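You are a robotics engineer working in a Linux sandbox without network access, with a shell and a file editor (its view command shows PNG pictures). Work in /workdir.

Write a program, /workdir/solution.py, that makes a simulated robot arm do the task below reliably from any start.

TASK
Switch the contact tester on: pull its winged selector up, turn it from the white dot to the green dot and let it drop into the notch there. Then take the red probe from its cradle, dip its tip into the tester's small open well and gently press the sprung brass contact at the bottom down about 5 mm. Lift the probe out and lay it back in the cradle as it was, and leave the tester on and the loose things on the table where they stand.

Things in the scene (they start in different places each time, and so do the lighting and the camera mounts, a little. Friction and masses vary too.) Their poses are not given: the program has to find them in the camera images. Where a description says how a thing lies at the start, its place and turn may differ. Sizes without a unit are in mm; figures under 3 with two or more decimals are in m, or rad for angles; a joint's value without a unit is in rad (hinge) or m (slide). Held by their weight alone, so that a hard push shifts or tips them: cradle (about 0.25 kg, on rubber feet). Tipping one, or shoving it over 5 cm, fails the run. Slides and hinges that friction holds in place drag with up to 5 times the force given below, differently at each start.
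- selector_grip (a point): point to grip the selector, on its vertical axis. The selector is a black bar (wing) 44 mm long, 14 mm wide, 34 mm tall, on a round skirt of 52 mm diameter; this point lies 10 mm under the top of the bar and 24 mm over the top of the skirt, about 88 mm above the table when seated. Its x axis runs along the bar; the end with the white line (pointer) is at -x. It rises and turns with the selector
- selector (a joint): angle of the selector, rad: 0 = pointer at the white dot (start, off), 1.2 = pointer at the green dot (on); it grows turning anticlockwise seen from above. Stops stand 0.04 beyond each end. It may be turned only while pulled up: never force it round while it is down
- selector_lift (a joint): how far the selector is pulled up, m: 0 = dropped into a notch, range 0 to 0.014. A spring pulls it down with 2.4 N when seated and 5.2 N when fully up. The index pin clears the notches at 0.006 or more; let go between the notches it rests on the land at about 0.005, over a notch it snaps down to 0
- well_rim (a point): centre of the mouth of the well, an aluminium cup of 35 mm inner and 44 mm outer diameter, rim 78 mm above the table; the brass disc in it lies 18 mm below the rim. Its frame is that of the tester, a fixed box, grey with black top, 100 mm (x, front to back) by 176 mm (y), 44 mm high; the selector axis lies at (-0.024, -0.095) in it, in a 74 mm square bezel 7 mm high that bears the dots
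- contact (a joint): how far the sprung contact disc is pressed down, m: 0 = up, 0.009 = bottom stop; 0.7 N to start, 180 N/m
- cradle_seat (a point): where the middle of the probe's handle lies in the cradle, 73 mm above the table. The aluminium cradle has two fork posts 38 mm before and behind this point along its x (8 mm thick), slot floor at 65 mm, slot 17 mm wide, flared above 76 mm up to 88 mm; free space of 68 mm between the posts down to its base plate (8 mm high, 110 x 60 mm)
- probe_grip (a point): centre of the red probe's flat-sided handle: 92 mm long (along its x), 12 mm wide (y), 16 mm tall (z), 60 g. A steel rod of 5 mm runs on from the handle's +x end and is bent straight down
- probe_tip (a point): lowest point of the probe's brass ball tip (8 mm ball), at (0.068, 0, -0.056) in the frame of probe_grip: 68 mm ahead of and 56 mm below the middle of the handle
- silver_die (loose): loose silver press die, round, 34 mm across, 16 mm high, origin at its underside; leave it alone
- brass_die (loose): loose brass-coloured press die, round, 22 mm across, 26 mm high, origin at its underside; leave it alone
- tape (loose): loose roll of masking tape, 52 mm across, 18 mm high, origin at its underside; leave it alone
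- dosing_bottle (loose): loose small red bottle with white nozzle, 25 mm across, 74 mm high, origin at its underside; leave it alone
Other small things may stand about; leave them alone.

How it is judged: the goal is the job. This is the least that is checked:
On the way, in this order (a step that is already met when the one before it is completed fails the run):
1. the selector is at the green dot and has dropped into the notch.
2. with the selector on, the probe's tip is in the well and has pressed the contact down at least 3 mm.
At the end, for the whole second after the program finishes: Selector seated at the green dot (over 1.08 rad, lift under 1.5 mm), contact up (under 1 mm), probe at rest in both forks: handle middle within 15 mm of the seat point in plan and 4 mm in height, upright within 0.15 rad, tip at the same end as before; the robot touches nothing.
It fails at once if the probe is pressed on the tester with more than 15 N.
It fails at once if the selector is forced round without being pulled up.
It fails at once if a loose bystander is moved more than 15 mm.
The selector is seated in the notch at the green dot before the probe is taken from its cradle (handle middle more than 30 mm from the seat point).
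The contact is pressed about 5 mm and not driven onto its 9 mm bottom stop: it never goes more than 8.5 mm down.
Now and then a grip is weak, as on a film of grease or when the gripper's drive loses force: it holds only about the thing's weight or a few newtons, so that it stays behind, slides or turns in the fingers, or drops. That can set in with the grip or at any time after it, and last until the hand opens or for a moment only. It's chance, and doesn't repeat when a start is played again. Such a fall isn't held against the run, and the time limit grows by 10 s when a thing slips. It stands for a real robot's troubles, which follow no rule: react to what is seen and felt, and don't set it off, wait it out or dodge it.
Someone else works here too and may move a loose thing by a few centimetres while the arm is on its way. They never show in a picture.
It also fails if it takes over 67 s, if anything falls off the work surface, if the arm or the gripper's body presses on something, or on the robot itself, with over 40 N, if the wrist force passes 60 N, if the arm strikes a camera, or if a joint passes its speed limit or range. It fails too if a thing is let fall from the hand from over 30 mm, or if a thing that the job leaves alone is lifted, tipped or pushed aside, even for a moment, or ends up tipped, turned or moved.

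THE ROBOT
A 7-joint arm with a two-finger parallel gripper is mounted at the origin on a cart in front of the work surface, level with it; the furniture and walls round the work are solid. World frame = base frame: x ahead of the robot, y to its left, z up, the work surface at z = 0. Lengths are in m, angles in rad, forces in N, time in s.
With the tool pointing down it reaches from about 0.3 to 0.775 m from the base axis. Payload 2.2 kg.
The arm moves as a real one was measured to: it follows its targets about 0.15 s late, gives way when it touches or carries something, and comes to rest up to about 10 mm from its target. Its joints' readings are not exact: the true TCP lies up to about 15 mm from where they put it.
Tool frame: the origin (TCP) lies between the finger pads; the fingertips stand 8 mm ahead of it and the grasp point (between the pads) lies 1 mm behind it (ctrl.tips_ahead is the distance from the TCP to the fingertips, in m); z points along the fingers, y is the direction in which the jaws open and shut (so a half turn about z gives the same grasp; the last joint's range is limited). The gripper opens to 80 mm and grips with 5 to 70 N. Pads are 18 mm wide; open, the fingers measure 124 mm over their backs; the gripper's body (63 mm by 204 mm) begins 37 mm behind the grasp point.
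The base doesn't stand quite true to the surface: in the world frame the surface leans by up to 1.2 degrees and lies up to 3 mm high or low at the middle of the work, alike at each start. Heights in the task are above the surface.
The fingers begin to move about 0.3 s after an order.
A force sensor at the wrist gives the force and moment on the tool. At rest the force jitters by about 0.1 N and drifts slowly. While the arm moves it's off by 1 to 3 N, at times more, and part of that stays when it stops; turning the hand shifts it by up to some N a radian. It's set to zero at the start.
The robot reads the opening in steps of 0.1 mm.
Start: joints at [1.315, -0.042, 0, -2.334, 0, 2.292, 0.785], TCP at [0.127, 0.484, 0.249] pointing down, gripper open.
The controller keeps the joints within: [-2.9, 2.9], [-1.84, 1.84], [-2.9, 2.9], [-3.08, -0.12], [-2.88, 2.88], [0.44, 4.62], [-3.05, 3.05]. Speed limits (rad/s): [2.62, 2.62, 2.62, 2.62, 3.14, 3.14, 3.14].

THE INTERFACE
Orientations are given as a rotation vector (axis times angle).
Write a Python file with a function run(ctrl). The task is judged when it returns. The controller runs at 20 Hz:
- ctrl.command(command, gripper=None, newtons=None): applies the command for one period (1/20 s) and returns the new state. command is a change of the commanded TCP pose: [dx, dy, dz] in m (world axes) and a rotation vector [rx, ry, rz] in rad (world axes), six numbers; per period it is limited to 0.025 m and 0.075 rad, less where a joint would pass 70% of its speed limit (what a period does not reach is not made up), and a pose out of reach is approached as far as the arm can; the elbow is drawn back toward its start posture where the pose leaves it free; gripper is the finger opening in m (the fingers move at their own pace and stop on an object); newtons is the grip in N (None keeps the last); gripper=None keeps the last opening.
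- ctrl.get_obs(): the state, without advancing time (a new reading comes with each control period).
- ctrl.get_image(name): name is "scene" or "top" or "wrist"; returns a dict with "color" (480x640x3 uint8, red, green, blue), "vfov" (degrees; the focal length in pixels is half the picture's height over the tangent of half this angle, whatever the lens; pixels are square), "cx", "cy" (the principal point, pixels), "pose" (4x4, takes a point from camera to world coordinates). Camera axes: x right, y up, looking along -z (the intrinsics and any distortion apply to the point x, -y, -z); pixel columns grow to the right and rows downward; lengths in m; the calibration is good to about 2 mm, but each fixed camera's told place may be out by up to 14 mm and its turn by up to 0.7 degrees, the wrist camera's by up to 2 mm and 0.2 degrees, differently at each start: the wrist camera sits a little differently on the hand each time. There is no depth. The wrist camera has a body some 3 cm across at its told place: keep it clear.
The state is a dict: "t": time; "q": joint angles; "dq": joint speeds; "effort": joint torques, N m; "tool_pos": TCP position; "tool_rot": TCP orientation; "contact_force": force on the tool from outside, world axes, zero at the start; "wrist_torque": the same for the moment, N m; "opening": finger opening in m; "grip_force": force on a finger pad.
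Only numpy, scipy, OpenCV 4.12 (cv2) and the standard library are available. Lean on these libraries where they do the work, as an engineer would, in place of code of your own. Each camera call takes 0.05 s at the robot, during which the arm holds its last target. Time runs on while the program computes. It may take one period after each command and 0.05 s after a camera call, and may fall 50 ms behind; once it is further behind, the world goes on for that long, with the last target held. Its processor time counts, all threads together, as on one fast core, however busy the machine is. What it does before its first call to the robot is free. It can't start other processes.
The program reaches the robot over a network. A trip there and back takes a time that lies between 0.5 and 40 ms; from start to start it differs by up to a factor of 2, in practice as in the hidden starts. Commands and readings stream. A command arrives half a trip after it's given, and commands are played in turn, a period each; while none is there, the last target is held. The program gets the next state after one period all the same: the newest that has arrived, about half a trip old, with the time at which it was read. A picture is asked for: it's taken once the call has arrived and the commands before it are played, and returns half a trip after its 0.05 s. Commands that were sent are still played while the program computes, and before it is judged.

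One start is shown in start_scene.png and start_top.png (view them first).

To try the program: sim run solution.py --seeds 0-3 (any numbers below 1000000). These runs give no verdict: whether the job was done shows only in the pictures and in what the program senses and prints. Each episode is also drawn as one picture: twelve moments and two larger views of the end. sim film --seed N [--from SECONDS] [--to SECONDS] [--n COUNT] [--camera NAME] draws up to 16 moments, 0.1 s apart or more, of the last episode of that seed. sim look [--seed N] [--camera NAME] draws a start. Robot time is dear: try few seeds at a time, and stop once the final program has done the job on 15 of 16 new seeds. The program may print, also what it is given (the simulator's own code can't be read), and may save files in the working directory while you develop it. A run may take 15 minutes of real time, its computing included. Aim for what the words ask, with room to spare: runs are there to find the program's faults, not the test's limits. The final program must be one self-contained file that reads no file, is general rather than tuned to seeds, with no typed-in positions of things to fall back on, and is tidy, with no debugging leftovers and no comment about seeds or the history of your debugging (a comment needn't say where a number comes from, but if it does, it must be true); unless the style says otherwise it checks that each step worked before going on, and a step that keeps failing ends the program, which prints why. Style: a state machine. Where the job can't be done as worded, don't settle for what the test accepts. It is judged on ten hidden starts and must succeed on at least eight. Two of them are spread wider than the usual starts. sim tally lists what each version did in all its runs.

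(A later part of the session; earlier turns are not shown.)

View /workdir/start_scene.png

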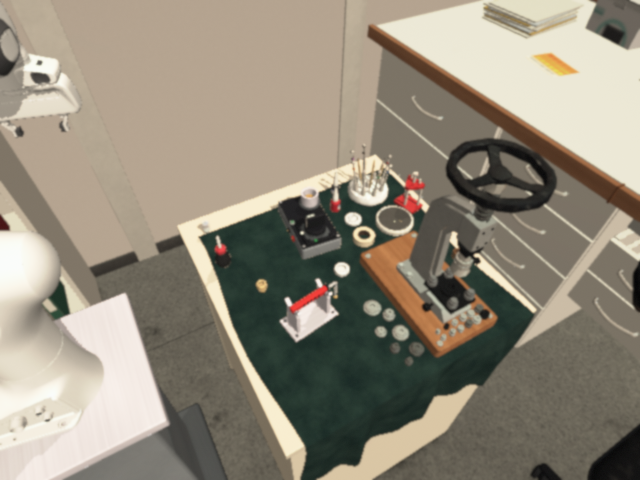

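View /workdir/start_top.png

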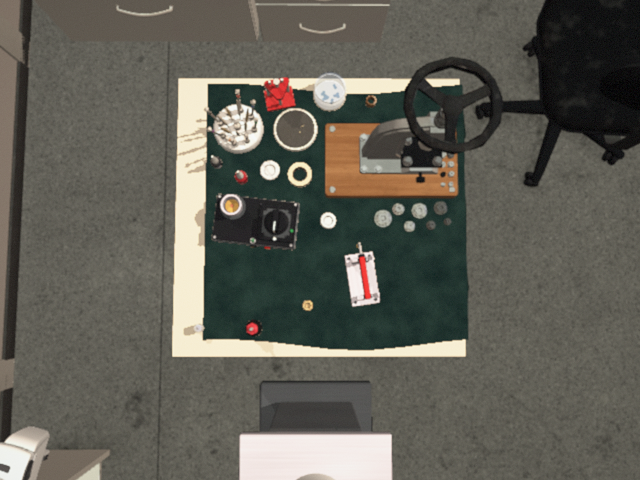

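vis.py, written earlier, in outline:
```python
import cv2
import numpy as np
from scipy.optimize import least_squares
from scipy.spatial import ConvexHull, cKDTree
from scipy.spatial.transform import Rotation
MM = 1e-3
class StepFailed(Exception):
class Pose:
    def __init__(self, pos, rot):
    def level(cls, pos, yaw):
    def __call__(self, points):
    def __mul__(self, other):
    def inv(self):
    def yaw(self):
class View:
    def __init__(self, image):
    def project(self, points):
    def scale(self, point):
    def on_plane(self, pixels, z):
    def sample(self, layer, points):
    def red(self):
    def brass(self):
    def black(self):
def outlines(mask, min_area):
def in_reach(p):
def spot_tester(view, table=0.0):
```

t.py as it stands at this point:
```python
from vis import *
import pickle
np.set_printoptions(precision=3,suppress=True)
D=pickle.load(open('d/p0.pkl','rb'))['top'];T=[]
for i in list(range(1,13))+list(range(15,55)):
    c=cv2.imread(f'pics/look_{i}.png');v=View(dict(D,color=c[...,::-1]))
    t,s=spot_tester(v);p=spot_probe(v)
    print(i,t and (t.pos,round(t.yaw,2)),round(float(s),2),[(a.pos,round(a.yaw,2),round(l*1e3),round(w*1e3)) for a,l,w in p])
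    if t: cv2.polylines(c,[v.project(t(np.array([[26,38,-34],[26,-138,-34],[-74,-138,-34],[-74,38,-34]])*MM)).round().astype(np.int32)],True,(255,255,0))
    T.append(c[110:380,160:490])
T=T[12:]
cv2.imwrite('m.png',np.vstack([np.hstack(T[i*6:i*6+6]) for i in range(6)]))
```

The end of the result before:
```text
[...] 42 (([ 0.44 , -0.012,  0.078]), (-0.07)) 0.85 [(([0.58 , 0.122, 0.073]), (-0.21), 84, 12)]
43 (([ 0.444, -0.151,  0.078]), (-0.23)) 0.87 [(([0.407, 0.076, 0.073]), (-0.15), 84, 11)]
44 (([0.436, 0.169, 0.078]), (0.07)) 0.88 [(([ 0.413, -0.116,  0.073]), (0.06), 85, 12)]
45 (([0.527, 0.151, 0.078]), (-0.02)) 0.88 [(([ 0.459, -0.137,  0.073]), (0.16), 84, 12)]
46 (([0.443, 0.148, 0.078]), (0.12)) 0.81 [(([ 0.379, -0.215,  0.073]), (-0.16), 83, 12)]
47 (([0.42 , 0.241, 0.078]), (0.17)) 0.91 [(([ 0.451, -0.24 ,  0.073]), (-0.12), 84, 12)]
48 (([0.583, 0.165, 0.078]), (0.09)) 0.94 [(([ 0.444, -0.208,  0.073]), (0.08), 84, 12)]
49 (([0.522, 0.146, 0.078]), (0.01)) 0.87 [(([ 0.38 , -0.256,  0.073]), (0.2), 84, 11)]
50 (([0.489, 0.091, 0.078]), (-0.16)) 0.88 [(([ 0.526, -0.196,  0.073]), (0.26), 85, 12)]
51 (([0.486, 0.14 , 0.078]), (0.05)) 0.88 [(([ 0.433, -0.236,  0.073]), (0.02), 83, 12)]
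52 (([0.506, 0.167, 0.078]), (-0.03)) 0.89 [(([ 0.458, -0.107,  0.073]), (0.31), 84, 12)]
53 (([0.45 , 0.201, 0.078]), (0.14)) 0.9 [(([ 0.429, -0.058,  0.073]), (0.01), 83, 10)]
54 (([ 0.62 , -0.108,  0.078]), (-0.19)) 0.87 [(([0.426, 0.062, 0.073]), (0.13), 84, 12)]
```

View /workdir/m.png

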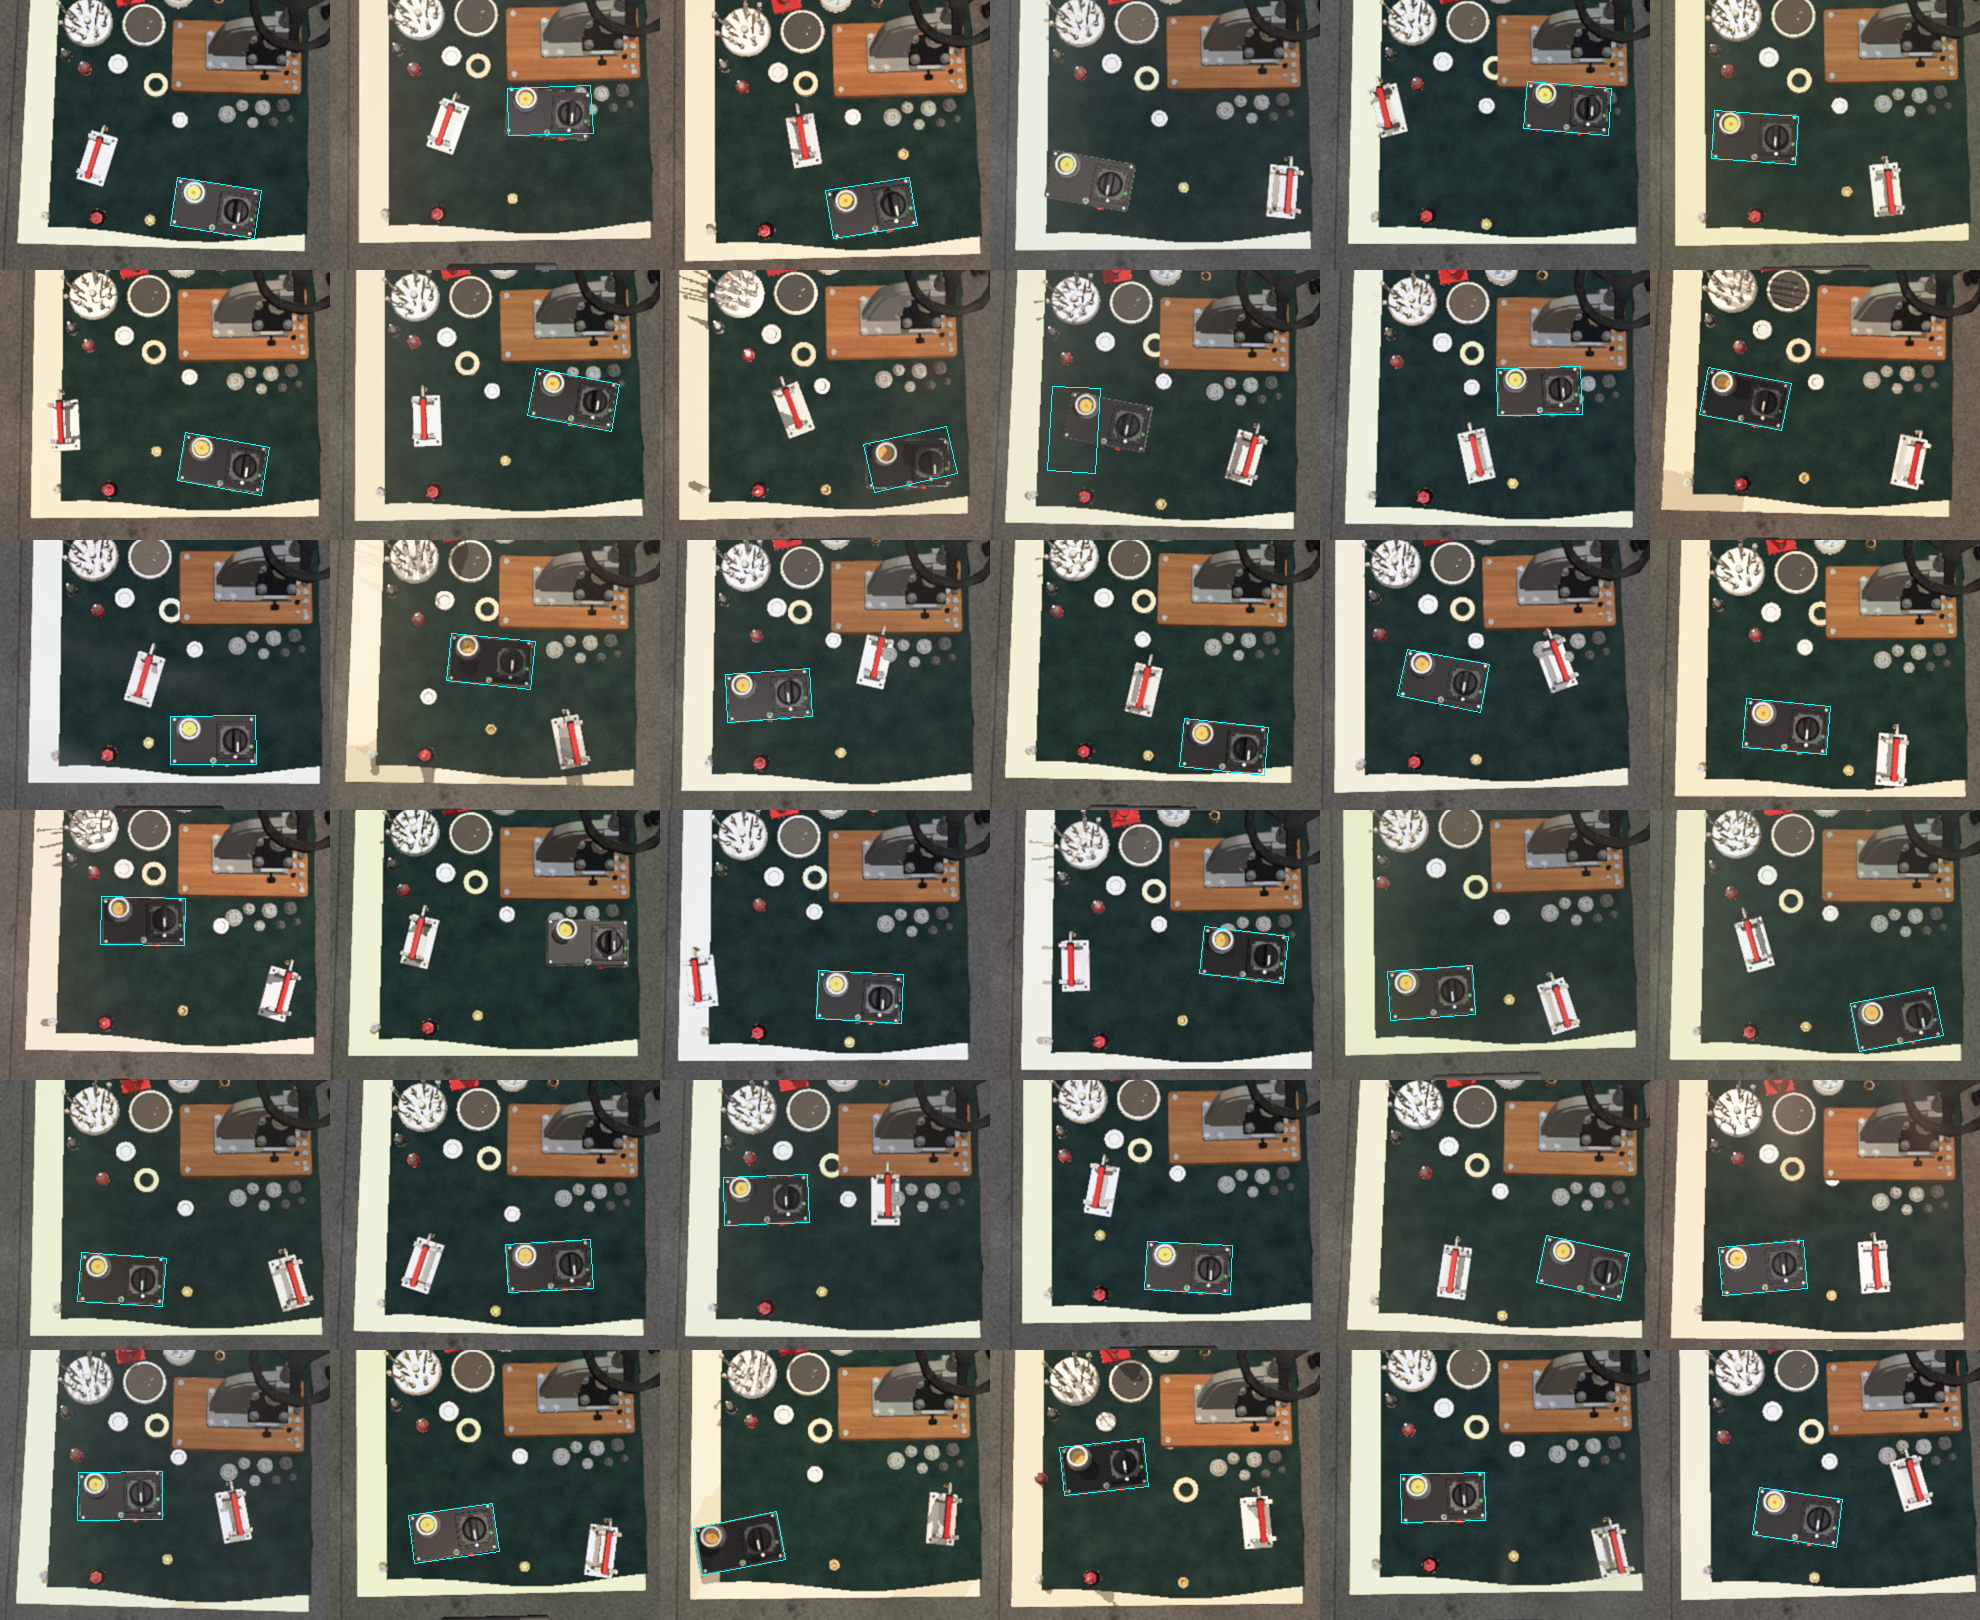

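```bash
cd /workdir; cat >> vis.py <<'E'

def rectangle(x0, x1, y0, y1, z, n=10):
    s = np.linspace(0, 1, n, endpoint=False)[:, None]
    c = np.array([[x0, y0, z], [x1, y0, z], [x1, y1, z], [x0, y1, z], [x0, y0, z]]) * MM
    return np.concatenate([a + s * (b - a) for a, b in zip(c, c[1:])])

def spot_tester(view, table=0.0):
    r, g, b = cv2.split(cv2.GaussianBlur(view.rgb, (0, 0), 1))
    cloth = np.clip((g - r) / 12, -0.3, 1) * (g < 130)
    dark = (g < 130).astype(np.float32)
    lid = np.r_[rectangle(-68, 20, -132, 32, -34), rectangle(-55, 0, -115, -30, -34)]
    lid = lid[np.hypot(lid[:, 0], lid[:, 1]) > 32 * MM]
    around = rectangle(-86, 38, -150, 50, -50)
    yaws = np.radians(np.arange(-180, 180, 2))
    turns = Rotation.from_euler("z", yaws[:, None]).as_matrix().transpose(0, 2, 1)
    best, pose = 0.0, None
    yellow = np.minimum(r, g) - b
    for level in (25, 45, 65):
      for outline in outlines(yellow > level, 20):
        centre, size, _ = cv2.minAreaRect(view.on_plane(outline, table + 0.060)[:, :2].astype(np.float32))
        if not (in_reach(centre) and 12 * MM < min(size) and max(size) < 48 * MM):
            continue
        rim = np.r_[centre, table + 0.078]
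        score = (view.sample(cloth, around @ turns + rim).mean(axis=1) - view.sample(cloth+1-dark, lid @ turns + rim).mean(axis=1))
        if score.max() > best:
            best, pose = score.max(), Pose.level(rim, yaws[score.argmax()])
    return pose,best
E
sed -i 's/^T=T\[12:\]/T=T[4:]/; s/T\[i\*6:i\*6+6\]) for i in range(6)/T[i*7:i*7+7]) for i in range(6)/; s/,\[(a.pos.*/)/' t.py; python3 t.py | sed 's/np.float..//g;s/array//g' | paste - -
```

View /workdir/m.png

```text
1 (([0.459, 0.179, 0.078]), (-0.24)) 0.93	2 (([ 0.566, -0.081,  0.078]), (0.17)) 1.03
3 (([0.574, 0.158, 0.078]), (-0.17)) 1.11	4 (([ 0.51 , -0.077,  0.078]), (0.0)) 1.21
5 (([0.479, 0.128, 0.078]), (-0.17)) 1.11	6 (([ 0.513, -0.129,  0.078]), (-0.1)) 1.13
7 (([0.451, 0.178, 0.078]), (-0.07)) 1.11	8 (([ 0.41 , -0.127,  0.078]), (-0.14)) 0.92
9 (([0.58 , 0.132, 0.078]), (0.07)) 1.14	10 (([ 0.589, -0.038,  0.078]), (0.07)) 0.82
11 (([0.577, 0.152, 0.078]), (-0.17)) 1.0	12 (([0.559, 0.227, 0.078]), (-0.21)) 0.74
15 (([ 0.403, -0.048,  0.078]), (-0.14)) 1.04	16 (([ 0.596, -0.058,  0.078]), (-0.07)) 0.84
17 (([ 0.387, -0.032,  0.078]), (0.1)) 1.21	18 (([0.465, 0.19 , 0.078]), (-0.24)) 0.84
19 (([ 0.605, -0.118,  0.078]), (-0.1)) 0.58	20 (([0.547, 0.18 , 0.078]), (0.0)) 1.06
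21 (([ 0.431, -0.065,  0.078]), (-0.17)) 1.13	22 (([ 0.564, -0.113,  0.078]), (-0.21)) 1.01
23 (([ 0.421, -0.112,  0.078]), (0.03)) 0.89	24 (([0.523, 0.15 , 0.078]), (-0.21)) 1.0
25 (([ 0.573, -0.055,  0.078]), (0.0)) 0.77	26 (([0.571, 0.196, 0.078]), (-0.21)) 1.07
27 (([ 0.411, -0.04 ,  0.078]), (0.0)) 1.16	28 (([0.581, 0.062, 0.078]), (-0.14)) 1.11
29 (([0.504, 0.178, 0.078]), (0.07)) 1.12	30 (([ 0.401, -0.085,  0.078]), (-0.14)) 0.82
31 (([0.547, 0.137, 0.078]), (-0.21)) 1.08	32 (([0.446, 0.115, 0.078]), (-0.14)) 1.19
33 (([0.6  , 0.101, 0.078]), (-0.03)) 0.99	34 (([ 0.55 , -0.139,  0.078]), (-0.07)) 1.03
35 (([ 0.442, -0.014,  0.078]), (-0.1)) 0.96	36 (([ 0.53 , -0.131,  0.078]), (-0.14)) 0.91
37 (([0.447, 0.171, 0.078]), (0.1)) 1.03	38 (([ 0.381, -0.105,  0.078]), (0.17)) 0.92
39 (([0.418, 0.147, 0.078]), (-0.03)) 1.13	40 (([ 0.437, -0.052,  0.078]), (0.03)) 1.06
41 (([0.58 , 0.179, 0.078]), (0.0)) 0.94	42 (([ 0.44 , -0.011,  0.078]), (-0.07)) 1.17
43 (([ 0.444, -0.151,  0.078]), (-0.24)) 1.09	44 (([0.437, 0.169, 0.078]), (0.07)) 1.17
45 (([0.527, 0.151, 0.078]), (0.0)) 1.02	46 (([0.443, 0.148, 0.078]), (0.14)) 1.24
47 (([0.42 , 0.241, 0.078]), (0.21)) 0.75	48 (([0.582, 0.164, 0.078]), (0.07)) 1.09
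49 (([0.521, 0.146, 0.078]), (0.07)) 1.21	50 (([0.488, 0.092, 0.078]), (-0.17)) 1.11
51 (([0.485, 0.14 , 0.078]), (0.07)) 1.25	52 (([0.507, 0.167, 0.078]), (-0.03)) 1.01
53 (([0.45 , 0.2  , 0.078]), (0.21)) 0.9	54 (([ 0.62 , -0.108,  0.078]), (-0.24)) 0.65
```

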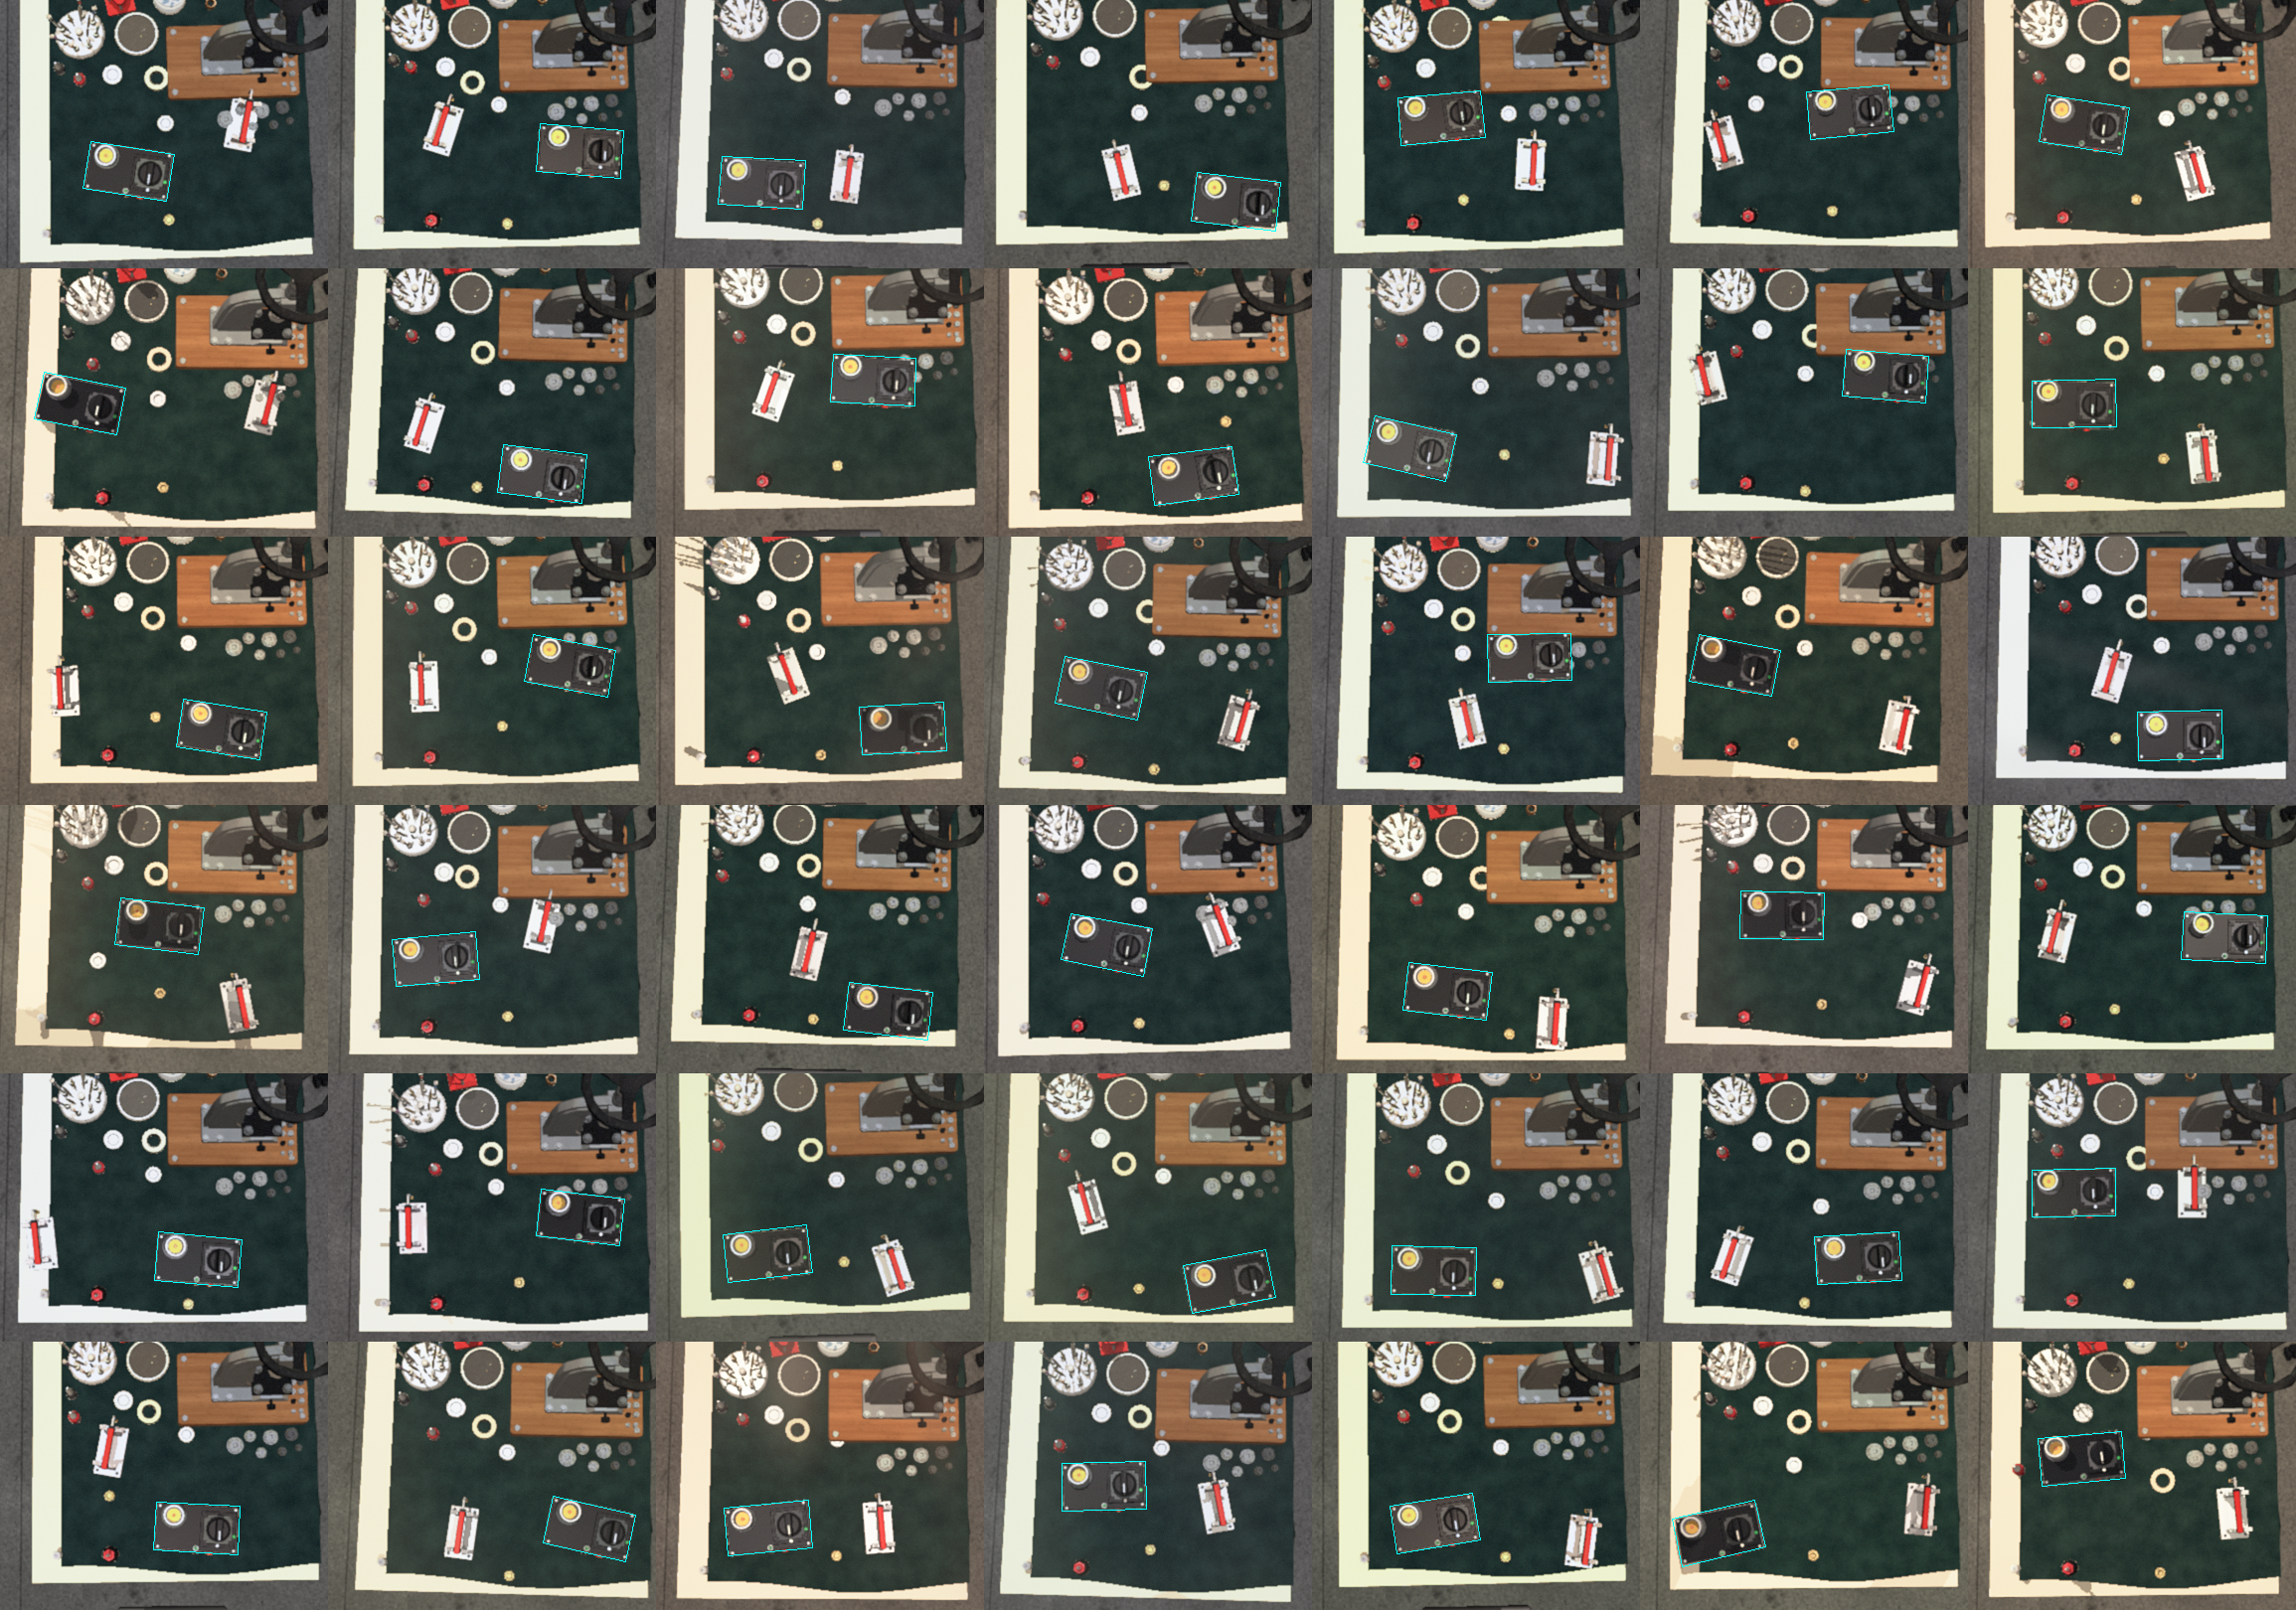

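```bash
cd /workdir; cat >> vis.py <<'E'

from itertools import combinations
ON = 1.2
AXIS = np.array([-24, -95, 0]) * MM
MARKS = np.array([[19, 30, -33], [19, -130, -33], [-67, 30, -33], [-67, -130, -33],
                  [-24 - 34.5, -95, -26.5], [-24 - 34.5 * np.cos(ON), -95 - 34.5 * np.sin(ON), -26.5],
                  [-66, -50, -31]]) * MM

def bright_details(view):
    grey = view.rgb.max(axis=2).astype(np.uint8)
    return cv2.morphologyEx(grey, cv2.MORPH_TOPHAT, np.ones((37, 37), np.uint8)) > 38

def round_spots(view, z):
    spots = []
    for outline in outlines(bright_details(view), 20):
        flat = view.on_plane(outline, z)[:, :2].astype(np.float32) / MM
        radius = cv2.minEnclosingCircle(flat)[1]
        if 1.5 < radius < 7 and cv2.contourArea(flat) > 0.72 * np.pi * radius ** 2:
            m = cv2.moments(outline)
            spots.append((m["m10"] / m["m00"], m["m01"] / m["m00"]))
    return np.array(spots).reshape(-1, 2)

def measure_tester(view, guess, dbg=None):
    lid = guess(MARKS[0])[2]
    spots = round_spots(view, lid)
    if len(spots) < 4:
        raise StepFailed("few")
    seen = view.on_plane(spots, lid)[:, :2] @ [1, 1j]
    expected = view.on_plane(view.project(guess(MARKS)), lid)[:, :2] @ [1, 1j]
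    best, match = np.inf, None
    for i, j in combinations(range(4), 2):
        turn = (seen[None] - seen[:, None]) / (expected[j] - expected[i])
        for a, b in np.argwhere((abs(turn - 1) < 0.3) & (abs(seen - expected[i]) < 0.07)[:, None]):
            gaps = abs((seen[a] + turn[a, b] * (expected - expected[i]))[:, None] - seen)
            cost = np.minimum(gaps.min(axis=1), 4 * MM).sum()
            if cost < best:
                best, match, used = cost, gaps.argmin(axis=1), gaps.min(axis=1) < 4 * MM
    if match is None or used.sum() < 4:
        raise StepFailed("few2")
    def pose(x):
        return Pose(x[:3], Rotation.from_euler("xyz", x[3:]))
    def misfit(x):
        return np.r_[(view.project(pose(x)(MARKS[used])) - spots[match[used]]).ravel(), x[3:5] / 0.04]
    fit = least_squares(misfit, np.r_[guess.pos, 0, 0, guess.yaw], loss="soft_l1", f_scale=0.5)
    if dbg is not None: dbg.append((np.flatnonzero(used),spots[match[used]],fit.fun,fit.x))
    return pose(fit.x)
E
cat > t2.py <<'E'
from vis import *
import pickle,time
np.set_printoptions(precision=2,suppress=True,linewidth=200)
L,I=pickle.load(open('d/p1.pkl','rb'))
for k in range(3):
    v=View(I[k][0]);d=[];t0=time.time();T=measure_tester(v,Pose.level([.57,-.085,.078],.12),d);print(time.time()-t0,d[0][0],d[0][2],d[0][3]*1e3)
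    for o in outlines(bright_details(v),20):
        P=T.inv()(v.on_plane(o,T(AXIS+[0,0,.02])[2]))*1e3-AXIS*1e3
        if abs(P[:,1]).max()<5 and abs(P[:,0]).max()<28: print(P.min(0),P.max(0))
E
python3 t2.py
```

```text
0.06171441078186035 [0 1 2 3 6] [ 0.02 -0.09 -0.04  0.01  0.04 -0.07  0.01 -0.19 -0.03  0.44 -0.25 -0.05] [ 580.   -104.79   83.75   -9.91   -2.12  186.2 ]
[-22.1   -2.18  19.99] [-3.    3.4  20.08]
0.050470590591430664 [0 1 2 3 6] [ 0.03 -0.02 -0.01 -0.02 -0.05 -0.19 -0.05 -0.24  0.08  0.97 -0.31 -0.04] [ 579.17 -104.72   83.23  -12.58   -1.78  188.14]
[-21.62  -1.98  19.99] [-2.87  2.58 20.07]
0.058504343032836914 [0 1 2 5 6] [ 0.08  0.01  0.35 -0.1  -0.06 -0.11 -1.97 -0.28  0.17  1.65 -0.36 -0.  ] [ 579.37 -104.17   83.13  -14.53   -0.11  188.95]
[-21.33  -3.6   19.95] [-2.84  2.76 20.04]
```

```bash
cd /workdir; cat >> t2.py <<'E'
cv2.imwrite('m.png',np.hstack([bright_details(View(I[k][0])).astype(np.uint8)*255 for k in range(3)]))
E
python3 t2.py >/dev/null
```

View /workdir/m.png

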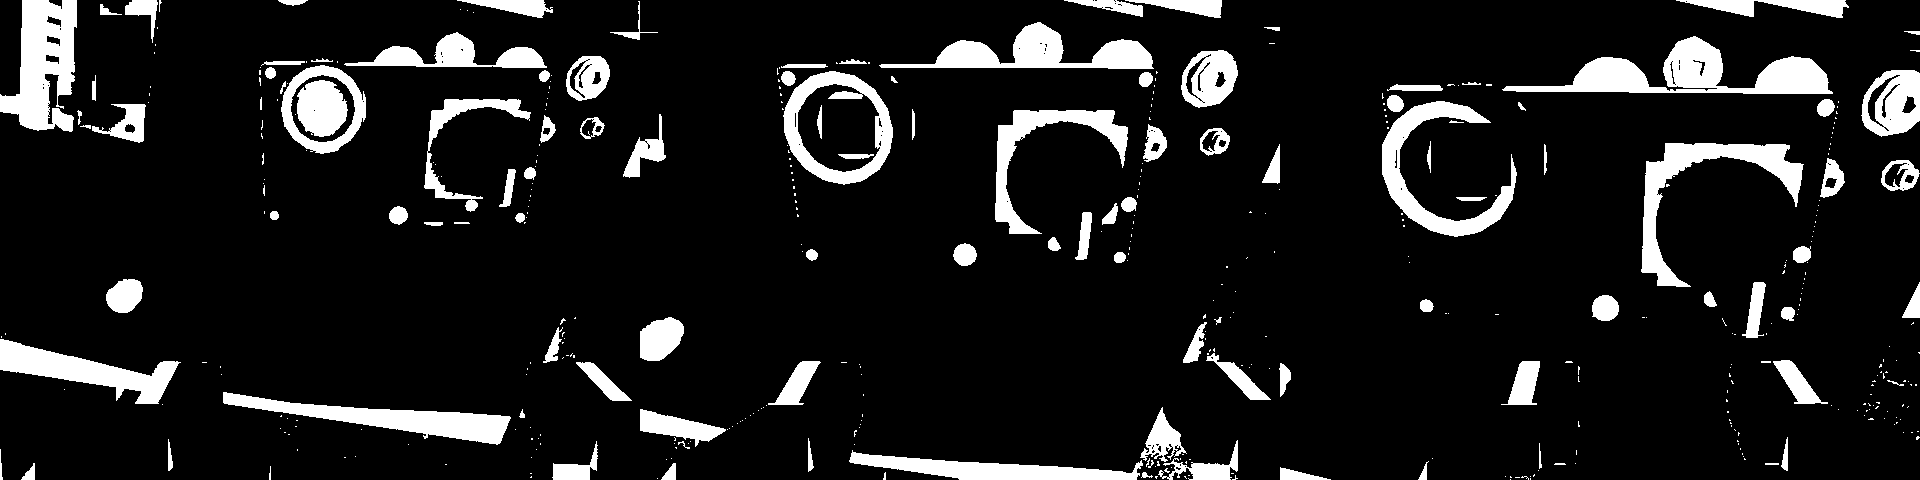

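```bash
cd /workdir; python3 - <<'E'
s=open('vis.py').read()
s=s.replace('''    return cv2.morphologyEx(grey, cv2.MORPH_TOPHAT, np.ones((37, 37), np.uint8)) > 38''','''    mask = cv2.morphologyEx(grey, cv2.MORPH_TOPHAT, np.ones((37, 37), np.uint8)) > 40
    return cv2.morphologyEx(mask.astype(np.uint8), cv2.MORPH_OPEN, cv2.getStructuringElement(cv2.MORPH_ELLIPSE, (5, 5)))''').replace('34.5','35').replace('-26.5','-26')
s+='''
CORNERS = np.array([[x, y, z] for x in (-43, 40) for y in (-3, 3) for z in (-5, 5)]) * MM
ARC = np.array([[np.cos(a), np.sin(a)] for a in np.linspace(0, 2*np.pi, 16, endpoint=False)])
HANDLE = np.array([[x, (3 - inset*0) * np.sign(c+1e-9) + (3-inset) * c, 5 * np.sign(s+1e-9) + (3-inset) * s] for x, inset in ((-46, 2), (-44, 0), (39.5, 0)) for c, s in ARC]) * MM
def measure_probe(view, guess):
    outline = min(outlines(view.red(), 1200), key=lambda c: np.linalg.norm(c.mean(axis=0) - view.project(guess.pos)))
    box = cv2.boxPoints(cv2.minAreaRect(view.on_plane(outline, guess.pos[2]+.004)[:, :2].astype(np.float32)))
    a = np.r_[np.linspace(0, 2*np.pi, 24, endpoint=False)]
    d = np.diff(view.project(guess(np.array([[0,0,0],[.01,0,0]]))),axis=0)[0]; a+=np.arctan2(d[1],d[0])
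    n = np.c_[np.cos(a), np.sin(a)]
    reach = (outline @ n.T).max(axis=0) + .5
    def misfit(x):
        uv = view.project(Pose.level(x[:3], x[3])(HANDLE))
        E = ConvexHull(uv).equations
        return np.r_[(uv @ n.T).max(axis=0) - reach, .3*((outline[::8] @ E[:, :2].T + E[:, 2]).max(axis=1) + .5)]
    fit = least_squares(misfit, np.r_[box.mean(axis=0), guess.pos[2], guess.yaw], loss='soft_l1', x_scale=[1,1,1,20])
    return Pose.level(fit.x[:3], fit.x[3])
'''
open('vis.py','w').write(s)
E
cat > arm.py <<'E'

PERIOD = 0.05
LINKS = ((0, 0.333, 0), (0, 0, -1), (0, 0.316, 1), (0.0825, 0, 1), (-0.0825, 0.384, -1), (0, 0, 1), (0.088, 0, 1))
DEAD_BAND = np.array([5, 7, 5, 7, 14, 20, 15]) * 1e-3
DOWN = Rotation.from_euler("x", np.pi)

def jacobian(q, tcp):
    frame, columns = np.eye(4), []
    for (a, d, quarter), angle in zip(LINKS, q):
        ca, sa, c, s = 1 - abs(quarter), quarter, np.cos(angle), np.sin(angle)
        frame = frame @ [[c, -s, 0, a], [s * ca, c * ca, -sa, -sa * d], [s * sa, c * sa, ca, ca * d], [0, 0, 0, 1]]
        columns.append(np.r_[np.cross(frame[:3, 2], tcp - frame[:3, 3]), frame[:3, 2]])
    return np.transpose(columns)

def twist(a, b):
    return np.r_[b.pos - a.pos, (b.rot * a.rot.inv()).as_rotvec()]
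def moved(a, t):
    return Pose(a.pos + t[:3], Rotation.from_rotvec(t[3:]) * a.rot)

class Arm:
    def __init__(self, ctrl):
        self.ctrl = ctrl
        self.obs = ctrl.get_obs()
        self.goal = self.sent = self.expected = self.pose
        self.trim = np.zeros(7)
        self.free = np.ones(6)
    @property
    def pose(self):
        return Pose(self.obs["tool_pos"], Rotation.from_rotvec(self.obs["tool_rot"]) * DOWN)
    def step(self, goal=None, **grip):
        self.goal = goal or self.goal
        pose = self.pose
        jac = jacobian(self.obs["q"], pose.pos)
        inverse = np.linalg.pinv(jac)
        miss = twist(pose, self.expected) * self.free
        speed = np.abs(self.obs["dq"]).max()
        self.trim = np.clip(self.trim + 2.5 * PERIOD / (1 + (speed / 0.15) ** 2) * inverse @ miss, -2*DEAD_BAND, 2*DEAD_BAND)
        boost = DEAD_BAND * np.tanh(inverse @ twist(pose, self.goal) / (0.2 * DEAD_BAND))
        delta = twist(self.sent, moved(self.goal, jac @ (boost + self.trim)))
        delta /= max(1, np.linalg.norm(delta[:3]) / 0.024, np.linalg.norm(delta[3:]) / 0.072)
        self.sent = moved(self.sent, delta)
        before = self.obs["t"]
        self.obs = self.ctrl.command(delta, **grip)
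        self.expected = moved(self.expected, twist(self.expected, self.goal) * (1 - np.exp(-(self.obs["t"] - before) / 0.21)))
        self.ctrl.note(goal=np.r_[self.goal.pos,self.goal.rot.as_rotvec()],trim=self.trim)
    def move(self, goal, speed=0.3, turn=1.1, **grip):
        start, way = self.goal, twist(self.goal, goal)
        n = int(max(1.57 * np.linalg.norm(way[:3]) / speed, 1.57 * np.linalg.norm(way[3:]) / turn, 2.4*np.linalg.norm(way[:3])**.5, .2) / PERIOD) + 1
        for i in range(1, n + 1):
            self.step(moved(start, way * (1 - np.cos(np.pi * i / n)) / 2), **grip)
    def settle(self, tol=1e-3, limit=1.5):
        t0 = self.obs['t']
        while self.obs['t'] < t0 + limit:
            self.step()
            e = twist(self.pose, self.goal) * self.free
            if np.linalg.norm(e[:3]) < tol and np.linalg.norm(e[3:]) < tol * 8 and np.abs(self.obs['dq']).max() < 0.03:
                break
        print('  settle t=%.2f took %.2f' % (self.obs['t'], self.obs['t'] - t0), twist(self.pose, self.goal) * 1e3, self.obs['contact_force'], self.obs['wrist_torque'])
    def wait(self, seconds, **grip):
        for _ in range(round(seconds / PERIOD)):
            self.step(**grip)
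    def look(self, name="wrist"):
        return View(self.ctrl.get_image(name))
E
cat > rec.py <<'E'

class Rec:
    def __init__(s, c): s.c=c; s.L=[]; s.I=[]; s.tips_ahead=c.tips_ahead
    def get_obs(s): return s.c.get_obs()
    def command(s,*a,**k):
        o=s.c.command(*a,**k); s.L.append(dict(o)); return o
    def note(s,**k): s.L[-1].update(k)
    def get_image(s,n):
        im=s.c.get_image(n); s.I.append(dict(im,name=n,obs=s.c.get_obs())); return im
_run=run
def run(ctrl):
    import pickle,traceback
    np.set_printoptions(precision=2,suppress=True,linewidth=200)
    r=Rec(ctrl)
    try: _run(r)
    except Exception: traceback.print_exc()
    finally:
        import os,time
        fn='d/r_%d.pkl'%(time.time()*1000%1e9); pickle.dump((r.L,r.I),open(fn,'wb')); print(fn)
E
cat > main1.py <<'E'

def run(ctrl):
    a=Arm(ctrl); top=a.look('top'); T=spot_tester(top)[0]; P=spot_probe(top)[0][0]
    def at(F,x,y,z,dy=0): return Pose.level(F(np.array([x,y,0])*MM)+[0,0,z*MM],F.yaw+dy)
    def show(n,p): print(n,p.pos*1e3,p.rot.as_euler('xyz')*1e3)
    show('T0',T);show('P0',P)
    a.move(at(T,-45,-64,105),speed=.4,gripper=.04); a.settle(3e-3)
    T=measure_tester(a.look(),T); show('T',T)
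    a.move(at(T,-24,-95,55)); a.settle()
    T=measure_tester(a.look(),T); show('T',T)
    a.move(at(T,-24,-95,10),speed=.1); a.settle(); a.look()
    a.free=np.array([0,0,1,0,0,1]); a.wait(1,gripper=0,newtons=40); a.settle(); print(a.obs['opening'],a.obs['grip_force']); a.look()
    a.move(at(T,-24,-95,20),speed=.03); a.settle(); a.look()
    a.move(at(T,-24,-95,20,1.2),turn=1.0); a.settle(); a.look()
    a.move(at(T,-24,-95,11,1.2),speed=.03); a.settle(); a.look()
    a.wait(.7,gripper=.04); a.free=np.ones(6); a.look()
    a.move(at(T,-24,-95,70,1.2)); a.settle(3e-3); a.look()
    P=Pose.level(P.pos+[0,0,T.pos[2]-.078],P.yaw)
    a.move(at(P,12,0,90)); a.settle(3e-3)
    P=measure_probe(a.look(),P); show('P',P)
    a.move(at(P,12,0,50)); a.settle()
    P=measure_probe(a.look(),P); show('P',P)
    a.move(at(P,10,0,-1),speed=.1); a.settle(); a.look()
    a.free=np.array([0,0,0,0,0,0]); a.wait(1,gripper=0,newtons=40); a.settle(); print(a.obs['opening'],a.obs['grip_force']); a.look()
    G=a.pose; a.free=np.ones(6)
    a.move(at(P,10,0,30),speed=.08); a.settle(); a.look()
    a.move(at(P,10,0,100),speed=.2); a.settle(); a.look()
    W=Pose.level(T.pos,P.yaw)
    a.move(at(W,-58,0,90)); a.settle(); a.look()
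    a.move(at(W,-58,0,55+3),speed=.1); a.settle(); a.look()
    a.move(at(W,-58,0,55-12),speed=.05); a.settle(); a.wait(.3); a.look()
    for i in range(1,51):
        a.step(at(W,-58,0,55-12-i*.2))
        if i%5==0: a.look()
    a.settle(); a.wait(.3); a.look()
    a.move(at(W,-58,0,55-12),speed=.05); a.settle(); a.wait(.3); a.look()
    a.move(at(W,-58,0,90),speed=.15)
    a.move(at(P,10,0,100)); a.settle(); a.look()
    a.move(at(P,10,0,30),speed=.2); a.settle(); a.look()
    a.move(G,speed=.04); a.settle(); a.look()
    a.wait(.7,gripper=.04)
    a.move(at(P,12,0,50)); a.settle()
    P=measure_probe(a.look(),P); show('P',P)
E
cat vis.py arm.py main1.py rec.py > p2.py; sim run p2.py --seeds 1
```

```text
seed 1: ran (58.46 s, 0.19 s of it while the program computed)
  peaks (forces smoothed over 0.04 s; joint_speed as a share of its limit): {'wrist_N': 12.28, 'joint_speed': 0.45}
  printed:
    T0 [566.01 -81.11  78.  ] [  0.     0.   174.53]
    P0 [572.4  63.9  73. ] [  0.     0.   -76.43]
      settle t=4.56 took 1.50 [-0.61  2.66 -0.24 -0.47  0.15  1.99] [-0.36 -0.48  0.47] [-0.06  0.04 -0.  ]
    T [ 579.49 -104.37   83.46] [-12.49  -4.27 188.08]
      settle t=6.83 took 1.50 [-0.67  0.99 -0.91 -3.55  1.87 -2.21] [-0.82  0.34 -2.03] [-0.04 -0.01  0.02]
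    T [ 578.99 -105.5    82.87] [-10.4   -1.22 187.33]
      settle t=9.15 took 1.50 [-2.62 -7.32 -0.92 -5.38  4.91 -6.58] [0.01 1.37 0.21] [ 0.14 -0.07  0.01]
      settle t=10.28 took 0.05 [ 0.72 -0.13 -0.92  2.27 -3.23 -2.75] [-4.29  2.14  2.4 ] [0.36 0.78 0.01]
    0.013802 40.00158190727234
      settle t=11.69 took 0.80 [ 0.39  0.06  0.91  0.74 -4.74 -0.88] [-6.92  2.29 -4.76] [0.28 1.32 0.07]
      settle t=15.17 took 1.50 [-0.53  1.6  -0.49  5.34 -1.46  0.63] [ 1.91 -0.11 -5.  ] [-0.34 -0.59 -0.05]
      settle t=15.83 took 0.10 [-0.38  1.44  0.19  5.24 -0.94  0.39] [ 4.44 -1.2  -3.4 ] [-0.56 -1.16 -0.06]
      settle t=18.77 took 1.50 [ 3.25  3.55  2.79  2.6  -4.8   2.58] [-1.06 -0.41 -0.16] [-0.14  0.1  -0.  ]
      settle t=21.45 took 0.50 [ 2.52 -0.27  1.03  1.91 -2.97 -3.29] [-0.64  0.14  0.27] [ 0.04 -0.02 -0.  ]
    P [589.07  42.21  77.86] [  0.     0.   -59.25]
      settle t=23.57 took 1.50 [ -1.07  -7.47  -1.54  -5.6    3.89 -11.77] [-1.    1.61  0.52] [ 0.15 -0.05  0.01]
    P [586.43  42.34  76.37] [  0.     0.   -56.42]
      settle t=25.99 took 1.50 [ 0.6   2.76 -0.36 -0.47 -0.5   3.31] [-1.46 -0.51  0.35] [-0.03 -0.03 -0.01]
      settle t=27.16 took 0.10 [ 0.09 -5.12 -0.43 -4.26  0.54 -7.6 ] [-0.06  0.   -0.43] [-0.11 -0.05 -0.  ]
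    0.011741999999999999 39.718791246414185
      settle t=29.38 took 1.50 [-0.1   4.14  0.01  3.45 -1.73  5.66] [-0.86  0.01 -0.41] [-0.09 -0.04 -0.01]
      settle t=31.60 took 1.50 [-0.2   7.95  0.66  2.32 -0.09 12.58] [-0.53 -1.58 -0.7 ] [-0.19 -0.03 -0.02]
      settle t=34.17 took 1.50 [-0.8  -5.14 -1.02 -0.32  2.46 -8.62] [-0.56  1.19 -0.42] [ 0.15 -0.03  0.01]
      settle t=36.29 took 1.50 [-1.35 -5.81 -0.18 -3.55  1.24 -9.37] [-0.07  1.87 -0.4 ] [ 0.14 -0.04  0.01]
      settle t=38.36 took 1.50 [ -0.54  -5.73  -0.33  -3.45   0.01 -10.92] [-0.24  0.84  0.08] [ 0.11 -0.04 -0.  ]
      settle t=43.39 took 1.52 [ 1.1   5.7  -0.16  2.08 -0.3   9.79] [-1.15 -1.74  0.26] [-0.13 -0.   -0.01]
      settle t=45.61 took 1.50 [-0.71 -0.83  0.16 -0.67  1.51 -1.17] [ 0.15 -0.78  0.54] [ 0.02 -0.02  0.01]
      settle t=49.03 took 1.50 [ 0.29  6.23 -0.41  6.13  1.92  7.77] [-0.56 -1.13  0.17] [-0.08 -0.03 -0.01]
      settle t=51.25 took 1.50 [ 0.06 -4.08 -0.9  -4.1   1.41 -4.29] [-0.86  1.16 -1.25] [ 0.09 -0.03 -0.01]
      settle t=54.07 took 1.50 [-0.24  3.89 -0.06  3.65 -2.12  5.45] [-0.6  -0.21  0.1 ] [ 0.14 -0.04  0.  ]
      settle t=56.89 took 1.50 [-0.98 -5.01 -0.21 -3.72  4.16 -7.1 ] [-0.    0.96  2.18] [ 0.08 -0.04  0.01]
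    P [585.26  45.89  74.25] [  0.    0.  -62.1]
    d/r_220831462.pkl
seed 1 drawn, picture: /workdir/pics/film_3_1.png
1 run
```

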